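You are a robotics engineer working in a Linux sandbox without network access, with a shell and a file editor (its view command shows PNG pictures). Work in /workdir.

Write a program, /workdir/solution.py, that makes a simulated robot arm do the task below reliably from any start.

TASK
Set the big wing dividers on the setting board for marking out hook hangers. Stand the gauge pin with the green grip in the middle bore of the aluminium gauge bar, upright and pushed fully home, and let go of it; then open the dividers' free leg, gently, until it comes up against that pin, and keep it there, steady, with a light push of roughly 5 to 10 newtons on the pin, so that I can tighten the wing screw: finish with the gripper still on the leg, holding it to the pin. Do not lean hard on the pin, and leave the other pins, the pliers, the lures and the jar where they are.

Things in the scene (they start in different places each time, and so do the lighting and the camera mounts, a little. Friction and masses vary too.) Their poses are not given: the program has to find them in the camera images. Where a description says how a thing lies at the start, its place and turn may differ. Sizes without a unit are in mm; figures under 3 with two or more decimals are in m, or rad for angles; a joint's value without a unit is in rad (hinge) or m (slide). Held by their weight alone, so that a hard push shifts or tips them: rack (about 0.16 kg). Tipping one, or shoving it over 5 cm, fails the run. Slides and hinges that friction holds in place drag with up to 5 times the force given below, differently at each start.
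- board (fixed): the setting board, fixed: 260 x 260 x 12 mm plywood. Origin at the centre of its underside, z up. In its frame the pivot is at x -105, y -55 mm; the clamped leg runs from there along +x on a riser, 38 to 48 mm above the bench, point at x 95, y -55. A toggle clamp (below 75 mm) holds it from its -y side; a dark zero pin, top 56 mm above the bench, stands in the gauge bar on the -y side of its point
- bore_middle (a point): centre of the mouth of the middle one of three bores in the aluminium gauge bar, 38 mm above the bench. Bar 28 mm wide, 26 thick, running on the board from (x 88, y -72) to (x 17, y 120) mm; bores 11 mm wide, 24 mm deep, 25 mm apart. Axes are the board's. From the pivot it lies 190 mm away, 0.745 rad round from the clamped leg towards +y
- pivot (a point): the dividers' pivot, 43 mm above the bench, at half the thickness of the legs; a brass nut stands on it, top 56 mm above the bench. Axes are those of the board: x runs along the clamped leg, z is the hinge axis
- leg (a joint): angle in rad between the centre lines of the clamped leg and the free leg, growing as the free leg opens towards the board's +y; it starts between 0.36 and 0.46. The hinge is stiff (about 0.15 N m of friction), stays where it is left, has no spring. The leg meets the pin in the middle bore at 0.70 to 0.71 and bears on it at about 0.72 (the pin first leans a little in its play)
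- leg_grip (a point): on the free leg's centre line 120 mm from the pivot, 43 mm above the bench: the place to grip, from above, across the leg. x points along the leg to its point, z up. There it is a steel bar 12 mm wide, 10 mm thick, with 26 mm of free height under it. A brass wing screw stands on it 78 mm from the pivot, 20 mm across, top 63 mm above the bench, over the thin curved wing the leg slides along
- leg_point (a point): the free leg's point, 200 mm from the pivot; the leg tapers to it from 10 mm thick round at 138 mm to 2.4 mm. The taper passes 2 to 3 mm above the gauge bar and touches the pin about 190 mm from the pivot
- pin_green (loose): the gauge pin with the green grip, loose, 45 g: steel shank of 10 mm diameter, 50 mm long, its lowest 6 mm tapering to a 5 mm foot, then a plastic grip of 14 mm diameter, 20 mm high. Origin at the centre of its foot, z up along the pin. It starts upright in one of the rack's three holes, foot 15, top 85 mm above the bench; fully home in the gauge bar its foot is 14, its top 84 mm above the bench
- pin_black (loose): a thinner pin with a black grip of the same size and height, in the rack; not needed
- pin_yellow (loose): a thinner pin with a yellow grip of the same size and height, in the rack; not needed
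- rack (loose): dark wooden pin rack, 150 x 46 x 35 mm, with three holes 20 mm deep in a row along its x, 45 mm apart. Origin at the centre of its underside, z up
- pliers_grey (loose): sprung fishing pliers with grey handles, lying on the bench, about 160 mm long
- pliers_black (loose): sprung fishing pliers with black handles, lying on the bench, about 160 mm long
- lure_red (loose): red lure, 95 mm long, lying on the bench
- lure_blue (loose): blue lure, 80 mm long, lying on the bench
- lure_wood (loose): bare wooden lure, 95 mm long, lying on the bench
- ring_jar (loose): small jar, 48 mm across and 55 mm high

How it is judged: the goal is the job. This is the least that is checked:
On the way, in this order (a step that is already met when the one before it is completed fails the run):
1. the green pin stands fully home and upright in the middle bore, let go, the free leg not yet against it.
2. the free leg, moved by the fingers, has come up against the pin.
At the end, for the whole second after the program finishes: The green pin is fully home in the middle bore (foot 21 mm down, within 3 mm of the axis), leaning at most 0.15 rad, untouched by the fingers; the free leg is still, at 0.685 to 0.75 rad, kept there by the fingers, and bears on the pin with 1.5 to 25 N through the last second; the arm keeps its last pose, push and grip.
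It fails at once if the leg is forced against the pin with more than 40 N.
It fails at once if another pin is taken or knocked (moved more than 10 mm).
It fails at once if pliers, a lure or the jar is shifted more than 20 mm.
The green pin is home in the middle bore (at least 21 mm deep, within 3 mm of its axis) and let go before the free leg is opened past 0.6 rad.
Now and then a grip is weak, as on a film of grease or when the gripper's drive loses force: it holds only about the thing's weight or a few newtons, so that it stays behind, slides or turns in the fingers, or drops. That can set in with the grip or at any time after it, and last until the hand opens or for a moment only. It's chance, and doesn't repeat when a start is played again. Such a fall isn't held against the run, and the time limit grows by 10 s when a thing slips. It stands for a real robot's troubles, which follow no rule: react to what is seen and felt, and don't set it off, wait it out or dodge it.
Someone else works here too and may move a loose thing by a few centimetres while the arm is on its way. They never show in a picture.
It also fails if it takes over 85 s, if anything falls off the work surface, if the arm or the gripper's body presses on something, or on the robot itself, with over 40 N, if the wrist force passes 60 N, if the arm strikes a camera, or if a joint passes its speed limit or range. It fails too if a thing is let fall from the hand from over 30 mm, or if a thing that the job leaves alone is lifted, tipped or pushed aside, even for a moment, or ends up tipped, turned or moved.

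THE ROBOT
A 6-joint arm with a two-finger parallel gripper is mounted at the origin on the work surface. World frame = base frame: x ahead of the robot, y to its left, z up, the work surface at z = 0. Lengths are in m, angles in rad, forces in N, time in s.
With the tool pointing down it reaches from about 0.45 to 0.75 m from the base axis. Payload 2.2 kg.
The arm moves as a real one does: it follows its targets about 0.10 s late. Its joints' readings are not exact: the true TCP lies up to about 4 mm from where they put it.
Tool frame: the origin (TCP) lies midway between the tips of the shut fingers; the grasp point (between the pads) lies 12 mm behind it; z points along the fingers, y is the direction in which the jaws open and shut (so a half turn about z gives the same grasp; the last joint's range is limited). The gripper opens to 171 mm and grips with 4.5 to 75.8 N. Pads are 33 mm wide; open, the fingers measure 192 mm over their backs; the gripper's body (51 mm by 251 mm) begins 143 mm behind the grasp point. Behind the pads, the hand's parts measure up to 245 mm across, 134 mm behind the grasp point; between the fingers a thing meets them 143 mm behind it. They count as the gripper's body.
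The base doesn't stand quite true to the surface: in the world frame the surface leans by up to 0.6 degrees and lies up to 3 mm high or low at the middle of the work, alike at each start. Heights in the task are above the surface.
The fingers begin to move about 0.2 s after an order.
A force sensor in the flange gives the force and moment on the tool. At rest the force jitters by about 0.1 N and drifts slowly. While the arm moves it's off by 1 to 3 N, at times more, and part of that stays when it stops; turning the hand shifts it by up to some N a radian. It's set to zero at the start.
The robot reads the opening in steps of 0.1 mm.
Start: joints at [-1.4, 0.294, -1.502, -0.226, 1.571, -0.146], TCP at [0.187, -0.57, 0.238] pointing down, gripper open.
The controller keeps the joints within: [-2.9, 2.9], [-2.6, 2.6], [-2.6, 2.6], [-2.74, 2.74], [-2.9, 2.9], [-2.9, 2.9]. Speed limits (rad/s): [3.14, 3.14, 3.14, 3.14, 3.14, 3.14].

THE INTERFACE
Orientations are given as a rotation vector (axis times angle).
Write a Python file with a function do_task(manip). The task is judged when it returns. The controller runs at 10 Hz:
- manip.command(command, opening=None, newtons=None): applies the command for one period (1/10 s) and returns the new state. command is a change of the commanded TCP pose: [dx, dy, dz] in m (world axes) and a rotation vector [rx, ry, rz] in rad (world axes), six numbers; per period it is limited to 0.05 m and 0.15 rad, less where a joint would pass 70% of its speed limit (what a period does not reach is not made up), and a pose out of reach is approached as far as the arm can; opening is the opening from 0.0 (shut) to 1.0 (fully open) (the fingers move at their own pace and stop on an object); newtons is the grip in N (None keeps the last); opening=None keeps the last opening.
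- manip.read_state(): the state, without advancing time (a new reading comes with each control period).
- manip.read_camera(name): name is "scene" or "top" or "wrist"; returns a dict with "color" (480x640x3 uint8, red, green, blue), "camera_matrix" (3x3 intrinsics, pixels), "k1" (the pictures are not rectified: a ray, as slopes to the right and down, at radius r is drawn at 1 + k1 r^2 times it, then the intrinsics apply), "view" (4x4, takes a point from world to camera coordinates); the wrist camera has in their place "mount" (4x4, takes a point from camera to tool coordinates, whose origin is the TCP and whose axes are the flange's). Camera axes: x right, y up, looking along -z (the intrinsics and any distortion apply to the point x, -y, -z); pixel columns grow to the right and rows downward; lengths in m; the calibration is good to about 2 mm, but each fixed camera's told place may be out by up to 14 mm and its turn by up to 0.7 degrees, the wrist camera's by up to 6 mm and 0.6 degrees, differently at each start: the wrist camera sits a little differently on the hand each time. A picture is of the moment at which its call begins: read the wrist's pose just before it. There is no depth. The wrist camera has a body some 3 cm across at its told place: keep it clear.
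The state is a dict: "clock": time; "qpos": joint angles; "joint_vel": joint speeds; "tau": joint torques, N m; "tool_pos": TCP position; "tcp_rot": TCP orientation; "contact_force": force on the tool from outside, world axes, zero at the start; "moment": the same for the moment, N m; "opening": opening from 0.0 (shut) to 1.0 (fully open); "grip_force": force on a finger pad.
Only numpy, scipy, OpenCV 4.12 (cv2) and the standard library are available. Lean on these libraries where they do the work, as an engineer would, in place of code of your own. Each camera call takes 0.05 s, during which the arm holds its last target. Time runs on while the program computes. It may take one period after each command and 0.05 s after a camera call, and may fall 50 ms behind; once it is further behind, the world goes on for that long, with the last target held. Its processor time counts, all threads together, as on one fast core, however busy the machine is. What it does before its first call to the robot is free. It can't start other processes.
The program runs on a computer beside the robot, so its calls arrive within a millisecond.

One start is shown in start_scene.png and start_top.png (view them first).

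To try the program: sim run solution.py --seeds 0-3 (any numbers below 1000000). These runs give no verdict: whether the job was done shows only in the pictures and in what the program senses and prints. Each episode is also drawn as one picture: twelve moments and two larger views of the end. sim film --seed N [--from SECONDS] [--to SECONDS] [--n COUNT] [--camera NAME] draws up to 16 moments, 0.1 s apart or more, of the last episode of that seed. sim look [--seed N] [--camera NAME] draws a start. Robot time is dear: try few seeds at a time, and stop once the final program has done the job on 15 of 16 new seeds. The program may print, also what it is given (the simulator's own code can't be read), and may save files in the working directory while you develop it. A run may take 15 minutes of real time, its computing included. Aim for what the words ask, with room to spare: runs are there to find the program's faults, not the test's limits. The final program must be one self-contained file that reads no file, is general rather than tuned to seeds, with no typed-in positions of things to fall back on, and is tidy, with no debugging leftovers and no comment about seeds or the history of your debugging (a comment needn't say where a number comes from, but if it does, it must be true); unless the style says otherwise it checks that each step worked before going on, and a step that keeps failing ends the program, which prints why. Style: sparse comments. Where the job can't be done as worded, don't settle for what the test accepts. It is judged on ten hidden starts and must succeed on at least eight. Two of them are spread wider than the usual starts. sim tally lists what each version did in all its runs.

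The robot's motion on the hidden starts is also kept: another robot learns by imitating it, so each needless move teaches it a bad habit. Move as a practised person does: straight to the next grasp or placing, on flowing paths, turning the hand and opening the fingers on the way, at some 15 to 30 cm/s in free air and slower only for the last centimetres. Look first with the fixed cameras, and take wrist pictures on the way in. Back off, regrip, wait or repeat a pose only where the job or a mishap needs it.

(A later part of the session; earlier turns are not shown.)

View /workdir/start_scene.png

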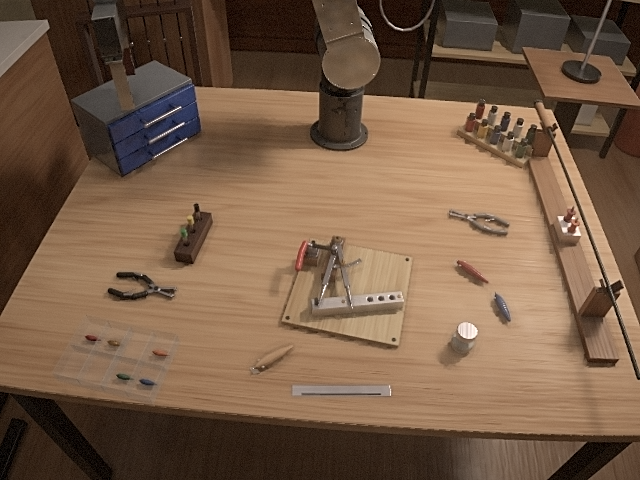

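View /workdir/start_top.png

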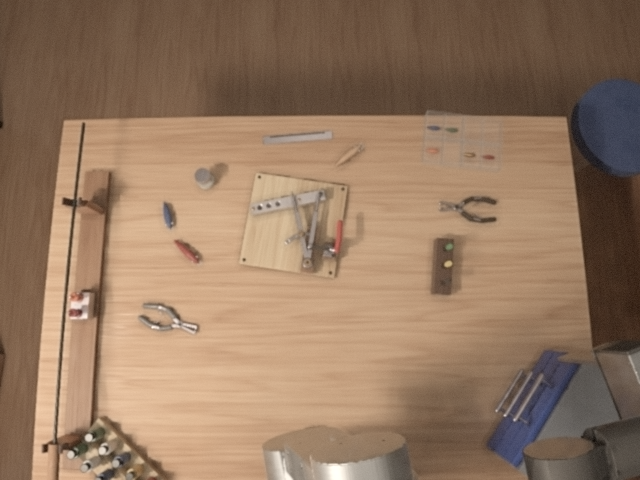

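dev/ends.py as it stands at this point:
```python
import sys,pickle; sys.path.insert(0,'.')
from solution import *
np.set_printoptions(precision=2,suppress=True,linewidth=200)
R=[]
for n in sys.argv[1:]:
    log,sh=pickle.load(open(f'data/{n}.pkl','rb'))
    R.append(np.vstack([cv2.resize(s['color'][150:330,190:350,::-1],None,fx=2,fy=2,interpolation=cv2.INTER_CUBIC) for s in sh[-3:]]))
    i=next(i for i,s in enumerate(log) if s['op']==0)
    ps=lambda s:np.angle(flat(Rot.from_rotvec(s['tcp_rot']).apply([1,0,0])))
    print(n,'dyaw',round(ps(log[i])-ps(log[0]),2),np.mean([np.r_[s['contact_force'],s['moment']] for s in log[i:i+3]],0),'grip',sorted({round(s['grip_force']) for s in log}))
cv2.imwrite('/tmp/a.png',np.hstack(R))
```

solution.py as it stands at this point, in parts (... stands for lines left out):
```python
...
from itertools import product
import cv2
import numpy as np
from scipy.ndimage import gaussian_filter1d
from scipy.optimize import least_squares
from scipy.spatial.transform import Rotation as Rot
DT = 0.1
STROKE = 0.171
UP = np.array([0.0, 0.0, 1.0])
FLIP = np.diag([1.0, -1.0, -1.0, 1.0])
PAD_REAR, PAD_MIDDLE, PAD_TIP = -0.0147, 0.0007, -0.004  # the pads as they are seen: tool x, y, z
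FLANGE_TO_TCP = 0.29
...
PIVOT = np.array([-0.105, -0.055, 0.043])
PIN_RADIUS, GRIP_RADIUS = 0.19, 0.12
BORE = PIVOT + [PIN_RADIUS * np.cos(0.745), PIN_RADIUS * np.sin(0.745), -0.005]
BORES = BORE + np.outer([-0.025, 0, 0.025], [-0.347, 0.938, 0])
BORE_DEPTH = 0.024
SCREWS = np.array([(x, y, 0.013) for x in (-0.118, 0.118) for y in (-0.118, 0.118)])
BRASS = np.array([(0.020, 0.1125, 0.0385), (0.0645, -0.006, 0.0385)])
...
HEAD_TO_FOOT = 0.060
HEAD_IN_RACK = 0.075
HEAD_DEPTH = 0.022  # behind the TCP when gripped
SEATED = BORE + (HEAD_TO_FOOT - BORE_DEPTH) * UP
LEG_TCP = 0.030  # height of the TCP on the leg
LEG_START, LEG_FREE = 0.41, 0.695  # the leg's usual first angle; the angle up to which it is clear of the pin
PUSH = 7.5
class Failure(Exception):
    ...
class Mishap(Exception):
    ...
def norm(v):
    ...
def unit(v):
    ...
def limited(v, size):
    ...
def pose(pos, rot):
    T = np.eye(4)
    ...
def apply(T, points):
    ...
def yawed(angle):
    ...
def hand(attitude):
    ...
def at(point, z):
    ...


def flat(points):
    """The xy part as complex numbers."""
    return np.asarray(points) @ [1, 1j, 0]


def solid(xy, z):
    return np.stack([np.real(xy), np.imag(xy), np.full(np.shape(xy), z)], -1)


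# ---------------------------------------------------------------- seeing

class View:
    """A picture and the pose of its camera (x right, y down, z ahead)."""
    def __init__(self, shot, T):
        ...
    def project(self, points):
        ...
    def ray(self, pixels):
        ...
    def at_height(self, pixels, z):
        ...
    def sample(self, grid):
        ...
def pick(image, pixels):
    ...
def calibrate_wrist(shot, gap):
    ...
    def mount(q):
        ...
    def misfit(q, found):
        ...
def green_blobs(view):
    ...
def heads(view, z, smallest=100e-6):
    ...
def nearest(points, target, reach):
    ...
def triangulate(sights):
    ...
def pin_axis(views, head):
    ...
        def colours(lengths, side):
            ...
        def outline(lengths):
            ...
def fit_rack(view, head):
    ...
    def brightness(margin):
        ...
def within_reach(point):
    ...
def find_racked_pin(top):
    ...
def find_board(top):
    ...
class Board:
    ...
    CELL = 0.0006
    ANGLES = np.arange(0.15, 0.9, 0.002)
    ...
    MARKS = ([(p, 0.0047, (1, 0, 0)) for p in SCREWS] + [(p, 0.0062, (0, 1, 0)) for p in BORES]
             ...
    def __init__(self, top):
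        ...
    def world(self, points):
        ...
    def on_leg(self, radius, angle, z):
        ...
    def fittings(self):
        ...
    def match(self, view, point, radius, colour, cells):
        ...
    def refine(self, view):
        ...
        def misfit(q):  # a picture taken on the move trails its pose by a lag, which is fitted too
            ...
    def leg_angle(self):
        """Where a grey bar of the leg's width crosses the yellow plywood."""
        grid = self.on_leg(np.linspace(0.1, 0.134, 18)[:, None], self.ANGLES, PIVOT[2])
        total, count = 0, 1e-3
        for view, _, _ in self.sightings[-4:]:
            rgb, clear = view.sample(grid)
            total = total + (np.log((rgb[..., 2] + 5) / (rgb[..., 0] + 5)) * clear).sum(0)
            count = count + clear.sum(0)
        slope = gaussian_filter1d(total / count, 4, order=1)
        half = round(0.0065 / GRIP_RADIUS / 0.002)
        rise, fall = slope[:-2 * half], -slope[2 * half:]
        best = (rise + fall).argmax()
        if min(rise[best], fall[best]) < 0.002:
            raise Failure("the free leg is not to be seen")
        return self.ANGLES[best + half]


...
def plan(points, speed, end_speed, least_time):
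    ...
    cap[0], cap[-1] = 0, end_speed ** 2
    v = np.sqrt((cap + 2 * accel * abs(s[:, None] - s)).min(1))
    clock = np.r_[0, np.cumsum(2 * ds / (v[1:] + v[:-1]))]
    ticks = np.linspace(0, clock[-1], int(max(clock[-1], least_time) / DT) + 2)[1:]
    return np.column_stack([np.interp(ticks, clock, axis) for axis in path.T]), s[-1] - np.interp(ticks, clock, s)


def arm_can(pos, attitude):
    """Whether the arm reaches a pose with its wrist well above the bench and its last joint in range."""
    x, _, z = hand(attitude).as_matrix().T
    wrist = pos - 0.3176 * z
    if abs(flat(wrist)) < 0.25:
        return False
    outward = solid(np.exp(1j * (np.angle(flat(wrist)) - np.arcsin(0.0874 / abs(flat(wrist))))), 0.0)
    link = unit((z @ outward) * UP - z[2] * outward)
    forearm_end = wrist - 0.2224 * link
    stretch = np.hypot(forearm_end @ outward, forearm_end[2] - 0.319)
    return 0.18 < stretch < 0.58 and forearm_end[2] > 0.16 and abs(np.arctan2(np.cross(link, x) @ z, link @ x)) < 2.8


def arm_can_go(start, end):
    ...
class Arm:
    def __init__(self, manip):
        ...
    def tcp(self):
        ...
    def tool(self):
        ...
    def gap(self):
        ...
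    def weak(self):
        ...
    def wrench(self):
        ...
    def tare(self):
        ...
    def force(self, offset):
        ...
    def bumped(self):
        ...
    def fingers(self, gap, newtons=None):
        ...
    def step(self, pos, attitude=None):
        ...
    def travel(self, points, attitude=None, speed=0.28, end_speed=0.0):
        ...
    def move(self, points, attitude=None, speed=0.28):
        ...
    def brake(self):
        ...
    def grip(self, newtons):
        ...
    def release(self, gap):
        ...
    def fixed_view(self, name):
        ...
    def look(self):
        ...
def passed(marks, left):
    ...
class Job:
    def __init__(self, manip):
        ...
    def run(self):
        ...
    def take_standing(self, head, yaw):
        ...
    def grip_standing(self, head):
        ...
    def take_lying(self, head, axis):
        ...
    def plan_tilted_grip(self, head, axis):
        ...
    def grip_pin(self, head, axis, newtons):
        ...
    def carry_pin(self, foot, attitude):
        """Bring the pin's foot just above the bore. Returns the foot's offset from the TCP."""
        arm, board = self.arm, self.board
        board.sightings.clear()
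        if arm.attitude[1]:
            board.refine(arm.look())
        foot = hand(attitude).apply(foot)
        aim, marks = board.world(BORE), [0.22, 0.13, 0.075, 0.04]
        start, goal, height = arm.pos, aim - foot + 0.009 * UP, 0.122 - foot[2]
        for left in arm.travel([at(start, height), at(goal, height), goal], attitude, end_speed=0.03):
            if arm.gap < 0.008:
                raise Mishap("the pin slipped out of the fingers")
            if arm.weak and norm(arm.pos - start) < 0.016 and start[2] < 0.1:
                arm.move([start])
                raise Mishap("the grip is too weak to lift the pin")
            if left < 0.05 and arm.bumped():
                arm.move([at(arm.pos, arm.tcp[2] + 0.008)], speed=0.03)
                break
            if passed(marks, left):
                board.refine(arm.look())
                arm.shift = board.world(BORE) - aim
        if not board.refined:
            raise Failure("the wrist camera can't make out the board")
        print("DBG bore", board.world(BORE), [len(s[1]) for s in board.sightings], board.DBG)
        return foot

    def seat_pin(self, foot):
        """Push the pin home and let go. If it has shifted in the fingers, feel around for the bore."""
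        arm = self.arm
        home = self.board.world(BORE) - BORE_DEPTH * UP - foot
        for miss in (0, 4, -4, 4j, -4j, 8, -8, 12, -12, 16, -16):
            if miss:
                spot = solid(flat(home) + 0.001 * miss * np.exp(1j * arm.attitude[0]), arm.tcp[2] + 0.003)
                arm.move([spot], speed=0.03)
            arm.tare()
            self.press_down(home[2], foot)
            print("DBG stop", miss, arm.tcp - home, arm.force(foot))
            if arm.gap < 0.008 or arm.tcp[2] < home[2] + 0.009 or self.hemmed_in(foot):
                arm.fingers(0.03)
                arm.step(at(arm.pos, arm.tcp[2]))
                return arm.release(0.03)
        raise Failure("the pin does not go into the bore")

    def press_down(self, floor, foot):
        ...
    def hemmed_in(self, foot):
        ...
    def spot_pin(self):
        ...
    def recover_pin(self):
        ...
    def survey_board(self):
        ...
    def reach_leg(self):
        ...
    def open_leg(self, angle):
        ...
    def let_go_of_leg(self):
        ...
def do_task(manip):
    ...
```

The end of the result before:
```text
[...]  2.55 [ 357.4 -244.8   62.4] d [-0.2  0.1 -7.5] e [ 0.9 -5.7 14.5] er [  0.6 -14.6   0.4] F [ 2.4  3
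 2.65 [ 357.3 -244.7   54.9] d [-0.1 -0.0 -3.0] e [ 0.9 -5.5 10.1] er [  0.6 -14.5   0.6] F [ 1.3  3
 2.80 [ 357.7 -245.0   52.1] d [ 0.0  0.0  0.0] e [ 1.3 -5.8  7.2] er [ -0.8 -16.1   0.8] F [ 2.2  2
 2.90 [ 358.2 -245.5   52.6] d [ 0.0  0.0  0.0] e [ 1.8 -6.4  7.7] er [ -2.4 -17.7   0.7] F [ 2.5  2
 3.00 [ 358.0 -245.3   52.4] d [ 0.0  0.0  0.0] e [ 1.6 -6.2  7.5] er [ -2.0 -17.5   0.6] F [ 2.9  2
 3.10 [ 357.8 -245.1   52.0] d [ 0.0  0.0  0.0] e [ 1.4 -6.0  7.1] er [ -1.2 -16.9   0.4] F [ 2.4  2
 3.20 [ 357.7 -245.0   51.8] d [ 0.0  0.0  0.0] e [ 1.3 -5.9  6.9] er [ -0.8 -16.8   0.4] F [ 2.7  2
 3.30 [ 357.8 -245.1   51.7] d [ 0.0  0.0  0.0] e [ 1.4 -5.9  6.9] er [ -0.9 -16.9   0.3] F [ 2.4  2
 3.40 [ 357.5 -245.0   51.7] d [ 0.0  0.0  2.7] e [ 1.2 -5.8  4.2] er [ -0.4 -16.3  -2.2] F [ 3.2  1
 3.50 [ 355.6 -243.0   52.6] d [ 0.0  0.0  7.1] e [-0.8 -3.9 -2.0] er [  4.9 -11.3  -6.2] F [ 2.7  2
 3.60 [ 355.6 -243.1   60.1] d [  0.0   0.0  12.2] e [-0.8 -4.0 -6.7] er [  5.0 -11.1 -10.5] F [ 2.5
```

```bash
cd /workdir; cp solution.py dev/debug_version.py; python3 - <<'E'
s=open('solution.py').read()
def rep(a,b):
    global s
    assert s.count(a)==1,a
    s=s.replace(a,b)
s=''.join(l for l in s.splitlines(True) if 'DBG' not in l)
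rep("home[2] + 0.009 or","home[2] + 0.011 or")
rep("aim - foot + 0.009 * UP","aim - foot + 0.011 * UP")
rep("        slope = gaussian_filter1d(total / count, 4, order=1)\n","""        seen = count > 4
        if not seen.any():
            raise Mishap("the free leg is hidden")
        slope = gaussian_filter1d(np.interp(self.ANGLES, self.ANGLES[seen], (total / count)[seen]), 4, order=1)
""")
rep("total, count = 0, 1e-3","total, count = 0, np.full(len(self.ANGLES), 1e-3)")
rep('raise Failure("the free leg is not to be seen")','raise Mishap("the free leg is not to be made out")')
open('solution.py','w').write(s)
E
cat > dev/t10.py <<'E'
import sys,pickle; sys.path.insert(0,'.')
src=open('solution.py').read().replace("        return self.ANGLES[best + half]","        sc=rise+fall; print(f'a={self.ANGLES[best+half]:.3f} min={min(rise[best],fall[best]):.4f} sc={sc[best]:.4f} 2nd={sc[abs(np.arange(len(sc))-best)>15].max():.4f} unseen={(~seen).sum()}')")
exec(src)
for n in sys.argv[1:]:
    log,sh=pickle.load(open(f'data/{n}.pkl','rb'))
    class M:
        s=sh[0]
        def read_state(m): return m.s['state']
        def read_camera(m,n): return m.s
    m=M(); a=Arm(m); b=Board(View(sh[1],np.linalg.inv(sh[1]['view'])@FLIP))
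    for s in sh[2:]:
        if .074<s['state']['opening']<.1: m.s=s; b.refine(a.look())
    print(n,end=' '); b.leg_angle()
E
python3 dev/t10.py g_{32..35} a_{4..9} w_19 p2_2 p2_3; python3 -m pyflakes solution.py; awk 'length>120' solution.py; sed -n '/^class Arm/,$p' solution.py
```

```text
g_32 a=0.424 min=0.0082 sc=0.0181 2nd=0.0103 unseen=0
g_33 a=0.422 min=0.0112 sc=0.0245 2nd=0.0140 unseen=0
g_34 a=0.416 min=0.0091 sc=0.0218 2nd=0.0131 unseen=0
g_35 a=0.356 min=0.0137 sc=0.0300 2nd=0.0115 unseen=0
a_4 a=0.434 min=0.0086 sc=0.0208 2nd=0.0108 unseen=0
a_5 a=0.380 min=0.0090 sc=0.0276 2nd=0.0265 unseen=0
a_6 a=0.472 min=0.0131 sc=0.0280 2nd=0.0072 unseen=0
a_7 a=0.402 min=0.0121 sc=0.0294 2nd=0.0139 unseen=0
a_8 a=0.456 min=0.0121 sc=0.0269 2nd=0.0131 unseen=0
a_9 a=0.442 min=0.0093 sc=0.0235 2nd=0.0149 unseen=0
w_19 a=0.390 min=0.0078 sc=0.0166 2nd=0.0091 unseen=0
p2_2 a=0.434 min=0.0088 sc=0.0211 2nd=0.0080 unseen=0
p2_3 a=0.378 min=0.0101 sc=0.0257 2nd=0.0086 unseen=0
class Arm:
    def __init__(self, manip):
        self.manip = manip
        self.state = manip.read_state()
        self.mount = calibrate_wrist(manip.read_camera("wrist"), self.gap)
        self.pos = self.tcp
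        self.attitude = np.array([np.angle(flat(self.tool[:3, 0])), 0.0])
        self.stride, self.velocity, self.shift = np.zeros((3, 3))
        self.opening = self.newtons = None
        self.synced = False
        self.wrenches, self.zero = [np.zeros(6)], np.zeros(6)

    @property
    def tcp(self):
        return np.array(self.state["tool_pos"])

    @property
    def tool(self):
        return pose(self.tcp, Rot.from_rotvec(self.state["tcp_rot"]))

    @property
    def gap(self):
        return self.state["opening"] * STROKE

    @property
    def weak(self):
        return self.state["grip_force"] < 0.6 * self.newtons

    @property
    def wrench(self):
        return self.wrenches[-1] - self.zero

    def tare(self):
        self.zero = np.mean(self.wrenches[-3:], axis=0)

    def force(self, offset):
        """Force acting at an offset from the TCP. Across the lever the moment gives it with far less noise."""
        lever = FLANGE_TO_TCP * self.tool[:3, 2] + offset
        return (lever * (self.wrench[:3] @ lever) + np.cross(self.wrench[3:], lever)) / (lever @ lever)

    def bumped(self):
        return self.wrenches[-1][2] - np.median(self.wrenches[-9:], axis=0)[2] > 9

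    def fingers(self, gap, newtons=None):
        self.opening, self.newtons = gap / STROKE, newtons

    def step(self, pos, attitude=None):
        attitude = self.attitude if attitude is None else np.array(attitude)
        turn = (hand(attitude) * hand(self.attitude).inv()).as_rotvec()
        self.velocity = (self.stride + pos - self.pos) / (2 * DT)
        self.stride, self.pos, self.attitude = pos - self.pos, pos, attitude
        self.state = self.manip.command(np.r_[self.stride, turn], opening=self.opening, newtons=self.newtons)
        self.wrenches.append(np.r_[self.state["contact_force"], self.state["moment"]])

    def travel(self, points, attitude=None, speed=0.28, end_speed=0.0):
        """Flow through the points, yielding the way left. Setting self.shift moves the rest of the path."""
        start = self.attitude
        turn = np.zeros(2) if attitude is None else attitude - start
        path, left = plan([self.pos, *points], speed, end_speed, norm(turn) / 0.65)
        self.shift, offset = np.zeros(3), np.zeros(3)
        for i, point in enumerate(path):
            u = min((i + 1) / (0.8 * len(path)), 1)
            offset += limited((self.shift - offset) * max(0.3, 1 / (len(path) - i)), 0.008)
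            self.step(point + offset, start + u * u * (3 - 2 * u) * turn)
            if not self.synced:  # the commanded place is not reported: it is the reading plus the lag
                error = 0.2 * (self.tcp + 0.9 * self.stride - self.pos)
                self.pos, offset = self.pos + error, offset + error
            yield left[i]

    def move(self, points, attitude=None, speed=0.28):
        for _ in self.travel(points, attitude, speed):
            pass

    def brake(self):
        while norm(self.stride) > 0.01:
            self.step(self.pos + self.stride - limited(self.stride, 0.01))

    def grip(self, newtons):
        """Shut the fingers, zeroing the force while they are still free. True if they hold something."""
        self.fingers(0, newtons)
        readings = []
        for _ in range(15):
            before = self.gap
            self.step(self.pos)
            if self.gap > 0.018:
                readings.append(self.tcp)
                self.tare()
            elif before - self.gap < 0.001:
                break
        if not self.synced:
            self.pos, self.synced = np.mean(readings[-2:], axis=0), True
        return 0.008 < self.gap < 0.016

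    def release(self, gap):
        self.fingers(gap)
        for _ in range(10):
            if self.gap > 0.018:
                break
            self.step(self.pos)

    def fixed_view(self, name):
        shot = self.manip.read_camera(name)
        return View(shot, np.linalg.inv(shot["view"]) @ FLIP)

    def look(self):
        self.state = self.manip.read_state()
        view = View(self.manip.read_camera("wrist"), self.tool @ self.mount)
        view.velocity = self.velocity
        parts = [[(x, side * (self.gap / 2 + y), z) for x in (-0.019, 0.019)
                  for y, z in ((-0.002, 0), (0.013, 0), (-0.002, -0.15), (0.02, -0.15))] for side in (-1, 1)]
        parts.append([(x, y, -0.14) for x in (-0.02, 0.024) for y in (-0.09, 0.025, 0.14)])
        for part in parts:
            outline = cv2.convexHull(view.project(apply(self.tool, part)).astype(np.int32))
            cv2.fillConvexPoly(view.clear, outline, 0)
        return view


def passed(marks, left):
    """True once for each of the distances in marks, as the way left falls below it."""
    due = [m for m in marks if left <= m]
    marks[:] = [m for m in marks if left > m]
    return bool(due)


# ---------------------------------------------------------------- the job

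class Job:
    def __init__(self, manip):
        self.arm = Arm(manip)
        top = self.arm.fixed_view("top")
        self.board = Board(top)
        self.racked, self.rack_yaw = find_racked_pin(top)
        self.drag = 0.0

    def run(self):
        for attempt in range(5):
            try:
                held = self.recover_pin() if attempt else self.take_standing(self.racked, self.rack_yaw)
                if held:
                    self.seat_pin(self.carry_pin(*held))
                if not held or self.arm.attitude[1]:
                    self.survey_board()
                angle = self.reach_leg()
                break
            except Mishap as mishap:
                print(f"Mishap: {mishap}.")
        else:
            raise Failure("the pin could not be stood in its bore")
        for attempt in range(4):
            try:
                return self.open_leg(self.let_go_of_leg() if attempt else angle)
            except Mishap as mishap:
                print(f"Mishap: {mishap}.")
        raise Failure("the leg could not be held against the pin")

    def take_standing(self, head, yaw):
        """Grip the upright pin. Returns its foot in the tool frame and the attitude for seating it."""
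        arm = self.arm
        arm.fingers(0.04)
        for _ in range(4):
            aim, marks, goal = head, [0.22, 0.14, 0.08], head - HEAD_DEPTH * UP
            for left in arm.travel([goal + np.clip(arm.pos[2] - goal[2], 0.065, 0.118) * UP, goal], [yaw, 0]):
                if left < 0.06 and arm.bumped():
                    raise Mishap("the fingers met something on the way to the pin")
                if passed(marks, left):
                    seen = nearest(heads(arm.look(), head[2]), head, 0.1)
                    if not marks and (seen is None or norm(seen - head) > 0.008):
                        break
                    if seen is not None:
                        head, arm.shift = seen, seen - aim
            else:
                seen = nearest(heads(arm.look(), head[2]), head, 0.1)
                if seen is None or norm(seen - head) < 0.006:  # the hand's shadow may hide it here
                    return self.grip_standing(head)
                arm.move([arm.pos + 0.065 * UP])
            arm.brake()
            if seen is None:
                raise Mishap("the pin is no longer where it was")
            head = seen
        raise Mishap("the pin keeps moving")

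    def grip_standing(self, head):
        self.racked = head
        return self.grip_pin(head, -UP, 20), [self.board.yaw + LEG_START, 0.0]

    def take_lying(self, head, axis):
        """Grip a fallen pin with the pads' low corners, tilted so that the hand can stand it up."""
        arm = self.arm
        (goal, attitude), (lookout, upright) = self.plan_tilted_grip(head, axis)
        approach = hand(attitude).apply(UP)
        arm.fingers(0.026)
        arm.move([goal - 0.12 * approach, goal - 0.03 * approach], attitude)
        view = arm.look()
        seen = nearest(heads(view, head[2], 60e-6), head, 0.012)
        if seen is None:
            raise Mishap("the pin is no longer where it lay")
        ray = unit(seen - view.eye)
        seen = view.eye + ray * ((head - view.eye) @ ray)
        for i, point in enumerate(np.linspace(arm.pos, goal + seen - head, 18)):
            arm.step(point)
            if i < 4:
                arm.tare()
            elif arm.wrench[2] > 3:
                arm.step(arm.tcp + 0.0005 * UP)
                break
        foot = self.grip_pin(seen, axis, 40)
        for _ in arm.travel([arm.pos + 0.04 * UP], speed=0.05, end_speed=0.05):
            if arm.wrench[2] < -10:
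                arm.release(0.026)
                raise Failure("the pin is caught under something")
        arm.move([at(arm.pos, 0.18), lookout], upright)
        return foot, upright

    def plan_tilted_grip(self, head, axis):
        """Two poses: the grip, and one with the pin upright from which the camera sees the bores."""
        arm, fittings = self.arm, self.board.fittings()
        for point in head + np.outer([0, 0.015, 0.03, 0.045], axis):
            if np.any((abs(flat(fittings - point)) < 0.008) & (fittings[:, 2] > point[2] + 0.012)):
                raise Failure("the pin lies under the dividers or their clamp")
        lean, azimuth = np.arccos(-axis[2]), np.angle(flat(axis))
        seated = self.board.world(SEATED)
        tilts = [min(tilt, lean) for tilt in (0.7, 0.6, 0.5, 0.4) if lean - tilt < 1.2]
        for sign, tilt in product((-1, 1), tilts):  # sign -1 has the camera above the fingers at the bore
            yaw = np.angle(flat(head)) + np.angle(sign * flat(axis) / flat(head))
            corner = -0.0165 * solid(np.cos(tilt) * np.exp(1j * azimuth), np.sin(tilt))
            goal, attitude = head - 0.009 * UP - corner, np.array([yaw, sign * tilt])
            x, y, z = hand(attitude).inv().apply(fittings - goal).T
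            blocked = np.any((abs(x) < 0.017) & (abs(y) < 0.022) & (z < -0.005))
            if blocked or not arm_can_go((arm.pos, arm.attitude), (goal, attitude)):
                continue
            for turn in sorted(np.arange(-3, 3.1, 0.2), key=abs):
                upright = attitude + [turn, -sign * lean]
                lookout = solid(flat(seated) - (0.13 if sign < 0 else 0) * np.exp(1j * upright[0]), 0.165)
                if arm_can(seated, upright) and arm_can_go((at(goal, 0.165), attitude), (lookout, upright)):
                    return (goal, attitude), (lookout, upright)
        raise Failure("the pin lies where the hand can't stand it up")

    def grip_pin(self, head, axis, newtons):
        arm = self.arm
        if not arm.grip(newtons):
            raise Mishap("the fingers missed the pin")
        return hand(arm.attitude).inv().apply(head + HEAD_TO_FOOT * axis - arm.pos) * [1, 0, 1]

    def carry_pin(self, foot, attitude):
        """Bring the pin's foot just above the bore. Returns the foot's offset from the TCP."""
        arm, board = self.arm, self.board
        board.sightings.clear()
        if arm.attitude[1]:
            board.refine(arm.look())
        foot = hand(attitude).apply(foot)
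        aim, marks = board.world(BORE), [0.22, 0.13, 0.075, 0.04]
        start, goal, height = arm.pos, aim - foot + 0.011 * UP, 0.122 - foot[2]
        for left in arm.travel([at(start, height), at(goal, height), goal], attitude, end_speed=0.03):
            if arm.gap < 0.008:
                raise Mishap("the pin slipped out of the fingers")
            if arm.weak and norm(arm.pos - start) < 0.016 and start[2] < 0.1:
                arm.move([start])
                raise Mishap("the grip is too weak to lift the pin")
            if left < 0.05 and arm.bumped():
                arm.move([at(arm.pos, arm.tcp[2] + 0.008)], speed=0.03)
                break
            if passed(marks, left):
                board.refine(arm.look())
                arm.shift = board.world(BORE) - aim
        if not board.refined:
            raise Failure("the wrist camera can't make out the board")
        return foot

    def seat_pin(self, foot):
        """Push the pin home and let go. If it has shifted in the fingers, feel around for the bore."""
        arm = self.arm
        home = self.board.world(BORE) - BORE_DEPTH * UP - foot
        for miss in (0, 4, -4, 4j, -4j, 8, -8, 12, -12, 16, -16):
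            if miss:
                spot = solid(flat(home) + 0.001 * miss * np.exp(1j * arm.attitude[0]), arm.tcp[2] + 0.003)
                arm.move([spot], speed=0.03)
            arm.tare()
            self.press_down(home[2], foot)
            if arm.gap < 0.008 or arm.tcp[2] < home[2] + 0.011 or self.hemmed_in(foot):
                arm.fingers(0.03)
                arm.step(at(arm.pos, arm.tcp[2]))
                return arm.release(0.03)
        raise Failure("the pin does not go into the bore")

    def press_down(self, floor, foot):
        """Lower the pin, giving way sideways, until it bears on something or the TCP is well below floor."""
        arm = self.arm
        while arm.pos[2] > floor - 0.011:
            force = arm.force(foot)
            if force[2] > 7 or arm.gap < 0.008:
                break
            sink = 0.001 if force[2] > 3.5 or arm.pos[2] < floor + 0.006 else 0.0025
            arm.step(arm.pos + limited(at(force, 0) * 1e-4, 0.0005) - sink * UP)

    def hemmed_in(self, foot):
        """Whether the pin, eased off what it stands on, has a wall beside it."""
        arm = self.arm
        start = at(arm.pos, arm.tcp[2] + 0.003)
        arm.move([start])
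        arm.step(start)
        side, before = arm.tool[:3, 1], arm.force(foot)
        for i in range(1, 8):
            arm.step(start + 0.001 * i * side)
            if (before - arm.force(foot)) @ side > 2:
                arm.move([start])
                self.press_down(start[2], foot)
                return True
        return False

    def spot_pin(self):
        """Rough place of a lost pin, from whichever camera sees it."""
        arm = self.arm
        lost = arm.pos
        for aside in (0, -0.3, 0.3):
            yaw = np.angle(flat(lost)) if aside or arm.attitude[1] else arm.attitude[0]
            if arm.attitude[1]:
                arm.move([at(lost, 0.15)])
            arm.move([yawed(aside).apply(at(lost, 0.15))], [yaw, 0])
            for camera in ("wrist", "top", "scene"):
                view = arm.look() if camera == "wrist" else arm.fixed_view(camera)
                spot = nearest(filter(within_reach, heads(view, 0.04, 40e-6)), lost, 0.6)
                if spot is not None:
                    return spot
        raise Failure("the green pin is nowhere to be seen within reach")

    def recover_pin(self):
        """Find the pin after a mishap and grip it again. Returns None if it already stands in its bore."""
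        arm = self.arm
        arm.brake()
        arm.release(0.03)
        if abs(flat(arm.pos - self.racked)) < 0.03 and not arm.attitude[1]:
            arm.step(arm.pos)
            head = nearest(heads(arm.look(), self.racked[2]), self.racked, 0.006)
            if head is not None and norm(arm.pos + HEAD_DEPTH * UP - self.racked) < 0.004:
                return self.grip_standing(self.racked)
            if head is not None:
                return self.take_standing(head, arm.attitude[0])
        spot = self.spot_pin()
        yaw, out = np.angle(flat(spot)), np.clip(abs(flat(spot)) - 0.08, 0.44, 0.65)
        stands = yawed(yaw).apply([(out, -0.025, 0.14), (out, 0.075, 0.14), (out + 0.09, 0.075, 0.14)])
        views, sights = [], []
        for stand in sorted(stands, key=lambda p: norm(p - arm.pos)):
            arm.move([stand], [yaw, 0])
            view = arm.look()
            self.board.refine(view)
            seen = nearest(heads(view, spot[2], 60e-6), spot, 0.1)
            if seen is not None:
                views.append(view)
                sights.append((view.eye, seen))
        if len(sights) < 2:
            raise Mishap("the pin is hidden")
        head = triangulate(sights)
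        if norm(head - self.board.world(SEATED)) < 0.01:
            return None
        if head[2] > 0.066:
            return self.take_standing(head, fit_rack(views[-1], head)[1] if norm(head - self.racked) < 0.12 else yaw)
        return self.take_lying(head, pin_axis(views, head))

    def survey_board(self):
        arm, board = self.arm, self.board
        if arm.pos[2] < 0.12:
            arm.move([at(arm.pos, 0.12)])
        arm.move([board.on_leg(0.09, LEG_START, 0.13)], [board.yaw + LEG_START, 0])
        board.sightings.clear()
        board.refine(arm.look())
        if not board.sightings:
            raise Failure("the wrist camera can't make out the board")

    def reach_leg(self):
        """Go over to the free leg, checking on the way that the pin stands in its bore. Returns the leg's angle."""
        arm, board = self.arm, self.board
        angle = board.leg_angle()
        goal, seated, marks = board.on_leg(GRIP_RADIUS, angle, LEG_TCP), board.world(SEATED), [0.08]
        arm.fingers(0.03)
        for left in arm.travel([at(arm.pos, max(arm.pos[2], 0.11)), at(goal, 0.11), goal], [board.yaw + angle, 0]):
            if left < 0.04 and arm.bumped():
                raise Mishap("the fingers met something on the way to the leg")
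            if passed(marks, left) and nearest(heads(arm.look(), seated[2]), seated, 0.007) is None:
                raise Mishap("the pin does not stand in the middle bore")
        return angle

    def open_leg(self, angle):
        """Swing the leg about its pivot, giving way along it and in height, until it bears on the pin."""
        arm, board = self.arm, self.board
        if not arm.grip(35):
            raise Mishap("the fingers did not close on the leg")
        give = arm.pos - board.on_leg(GRIP_RADIUS, angle, LEG_TCP)
        drags, rate, steady = [], 0.0, 0
        for _ in range(100):
            along = solid(np.exp(1j * (board.yaw + angle)), 0.0)
            force = arm.force((PIVOT[2] - LEG_TCP) * UP)
            torque = -(GRIP_RADIUS * np.cross(along, force)[2] + arm.wrench[5])
            if rate and angle < LEG_FREE:
                drags.append(torque)
                self.drag = np.clip(np.median(drags[-6:]), 0.1, 0.9)
            push = (torque - self.drag) / PIN_RADIUS  # what the hinge's friction does not take
            if arm.gap > 0.014:
                raise Mishap("the grip on the leg gave way")
            if torque > 3 or angle > 0.79:
                raise Mishap("the leg did not meet the pin where it should")
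            steady = steady + 1 if abs(push - PUSH) < 0.7 and angle > LEG_FREE else 0
            if steady == 3:
                if arm.weak:
                    raise Mishap("the grip on the leg is too weak to last")
                return print(f"Done: the leg is held to the pin with about {push:.1f} N.")
            if angle < LEG_FREE:
                rate = min(rate + 0.012, 0.03, max(0.4 * (LEG_FREE - angle), 0.005))
            else:
                rate = np.clip(0.001 * (PUSH - push), -0.004, 0.004)
            angle += rate
            give += limited(1.2e-5 * (along * (force @ along) + UP * force[2]), 0.0003)
            arm.step(board.on_leg(GRIP_RADIUS, angle, LEG_TCP) + give, [board.yaw + angle, 0])
        raise Mishap("the push on the pin did not settle")

    def let_go_of_leg(self):
        """Open the fingers and ease back for a fresh grip. Returns the angle at which they then stand."""
        arm, board = self.arm, self.board
        angle = min(arm.attitude[0] - board.yaw - 0.02, LEG_FREE + 0.01)
        arm.fingers(0.03)
        arm.move([board.on_leg(GRIP_RADIUS, angle, LEG_TCP)], [board.yaw + angle, 0])
        arm.release(0.03)
        return angle


def do_task(manip):
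    try:
        Job(manip).run()
    except Failure as failure:
        print(f"Stopped: {failure}.")
```

```bash
cd /workdir; cat >> dev/t10.py <<'E'
    g=b.on_leg(np.linspace(.07,.2,130)[:,None],np.arange(.15,.9,.002),PIVOT[2]); T=globals().setdefault('T',[])
    T.append(np.hstack([(lambda r:r[0]*(.4+.6*r[1][...,None]))(v.sample(g))[...,::-1] for v,_,_ in b.sightings]))
cv2.imwrite('/tmp/a.png',np.vstack(T))
E
python3 dev/t10.py a_5 a_6 g_32 g_34 w_19 g_35 a_9 a_8
```

View /tmp/a.png

```text
a_5 a=0.380 min=0.0090 sc=0.0276 2nd=0.0265 unseen=0
a_6 a=0.472 min=0.0131 sc=0.0280 2nd=0.0072 unseen=0
g_32 a=0.424 min=0.0082 sc=0.0181 2nd=0.0103 unseen=0
g_34 a=0.416 min=0.0091 sc=0.0218 2nd=0.0131 unseen=0
w_19 a=0.390 min=0.0078 sc=0.0166 2nd=0.0091 unseen=0
g_35 a=0.356 min=0.0137 sc=0.0300 2nd=0.0115 unseen=0
a_9 a=0.442 min=0.0093 sc=0.0235 2nd=0.0149 unseen=0
a_8 a=0.456 min=0.0121 sc=0.0269 2nd=0.0131 unseen=0
[ WARN:0@1.192] global loadsave.cpp:1063 imwrite_ Unsupported depth image for selected encoder is fallbacked to CV_8U.
```

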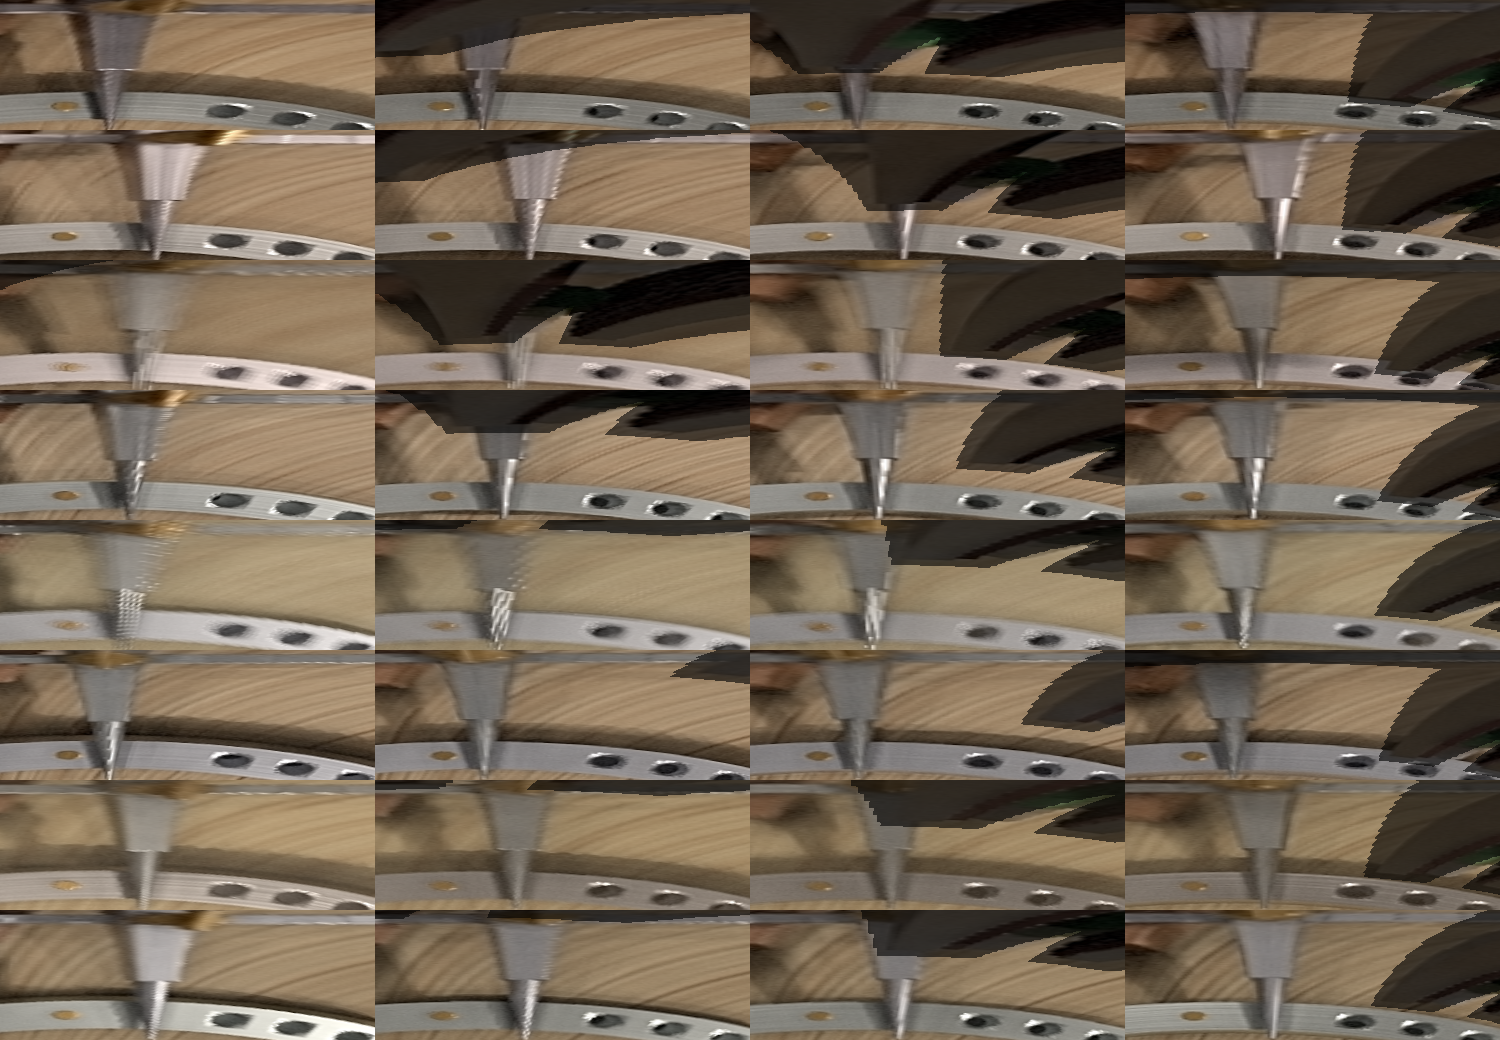

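```bash
cd /workdir; python3 - <<'E'
s=open('solution.py').read()
def rep(a,b):
    global s
    assert s.count(a)==1,a
    s=s.replace(a,b)
rep('''        for view, _, _ in self.sightings[-4:]:
            rgb, clear = view.sample(grid)
            total = total + (np.log((rgb[..., 2] + 5) / (rgb[..., 0] + 5)) * clear).sum(0)
            count = count + clear.sum(0)
        seen = count > 4
''','''        for view, _, _ in self.sightings:
            rgb, clear = view.sample(grid)
            total = 0.4 * total + (np.log((rgb[..., 2] + 2) / (rgb[..., 0] + 10)) * clear).sum(0)
            count = 0.4 * count + clear.sum(0)
        seen = count > 1
''')
rep("(total / count)[seen]), 4, order=1)","(total / count)[seen]), 6, order=1)")
rep('''def arm_can(pos, attitude):
    """Whether the arm reaches a pose with its wrist well above the bench and its last joint in range."""
''','''def arm_can(pos, attitude):
    """Whether the arm reaches a pose with its wrist well above the bench and its last joint in range."""
    hand_length, link_length, side_offset, shoulder_height = 0.3176, 0.2224, 0.0874, 0.319
''')
rep("pos - 0.3176 * z","pos - hand_length * z");rep("arcsin(0.0874 /","arcsin(side_offset /");rep("wrist - 0.2224 *","wrist - link_length *");rep("forearm_end[2] - 0.319","forearm_end[2] - shoulder_height")
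rep("def solid(xy, z):\n",'def solid(xy, z):\n    """Points from complex xy and a height."""\n')
rep("12, -12, 16, -16):","12, -12, 16, -16):  # mm along the pads, j across")
open('solution.py','w').write(s)
E
python3 dev/t10.py g_{32..35} a_{4..9} w_19 p2_2 p2_3 2>/dev/null
```

```text
g_32 a=0.410 min=0.0099 sc=0.0200 2nd=0.0127 unseen=0
g_33 a=0.408 min=0.0142 sc=0.0286 2nd=0.0089 unseen=0
g_34 a=0.402 min=0.0104 sc=0.0209 2nd=0.0084 unseen=0
g_35 a=0.354 min=0.0142 sc=0.0286 2nd=0.0113 unseen=0
a_4 a=0.412 min=0.0103 sc=0.0211 2nd=0.0101 unseen=0
a_5 a=0.346 min=0.0174 sc=0.0532 2nd=0.0153 unseen=0
a_6 a=0.458 min=0.0136 sc=0.0291 2nd=0.0076 unseen=0
a_7 a=0.388 min=0.0125 sc=0.0256 2nd=0.0119 unseen=0
a_8 a=0.442 min=0.0139 sc=0.0288 2nd=0.0097 unseen=0
a_9 a=0.416 min=0.0091 sc=0.0208 2nd=0.0147 unseen=0
w_19 a=0.378 min=0.0095 sc=0.0192 2nd=0.0096 unseen=0
p2_2 a=0.428 min=0.0058 sc=0.0158 2nd=0.0140 unseen=0
p2_3 a=0.366 min=0.0108 sc=0.0239 2nd=0.0094 unseen=0
```

```bash
cd /workdir; sed -i 's|(rgb\[..., 2\] + 2) / (rgb\[..., 0\] + 10)|(rgb[..., 2] + 20) / (rgb[..., 0] + 30)|; s|best = (rise + fall).argmax()|best = (np.maximum(rise, 0) * fall).argmax()|' solution.py; sed -i 's/sc=rise+fall/sc=np.sqrt(np.maximum(rise,0)*np.maximum(fall,0))/' dev/t10.py; python3 dev/t10.py g_{32..35} a_{4..9} w_19 p2_2 p2_3 2>/dev/null
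```

```text
g_32 a=0.410 min=0.0084 sc=0.0086 2nd=0.0047 unseen=0
g_33 a=0.406 min=0.0122 sc=0.0123 2nd=0.0043 unseen=0
g_34 a=0.402 min=0.0092 sc=0.0092 2nd=0.0036 unseen=0
g_35 a=0.354 min=0.0118 sc=0.0119 2nd=0.0048 unseen=0
a_4 a=0.412 min=0.0091 sc=0.0092 2nd=0.0043 unseen=0
a_5 a=0.348 min=0.0141 sc=0.0164 2nd=0.0054 unseen=0
a_6 a=0.458 min=0.0115 sc=0.0122 2nd=0.0032 unseen=0
a_7 a=0.386 min=0.0107 sc=0.0111 2nd=0.0045 unseen=0
a_8 a=0.442 min=0.0119 sc=0.0123 2nd=0.0041 unseen=0
a_9 a=0.420 min=0.0086 sc=0.0089 2nd=0.0052 unseen=0
w_19 a=0.378 min=0.0083 sc=0.0084 2nd=0.0041 unseen=0
p2_2 a=0.424 min=0.0061 sc=0.0072 2nd=0.0051 unseen=0
p2_3 a=0.364 min=0.0097 sc=0.0102 2nd=0.0035 unseen=0
```

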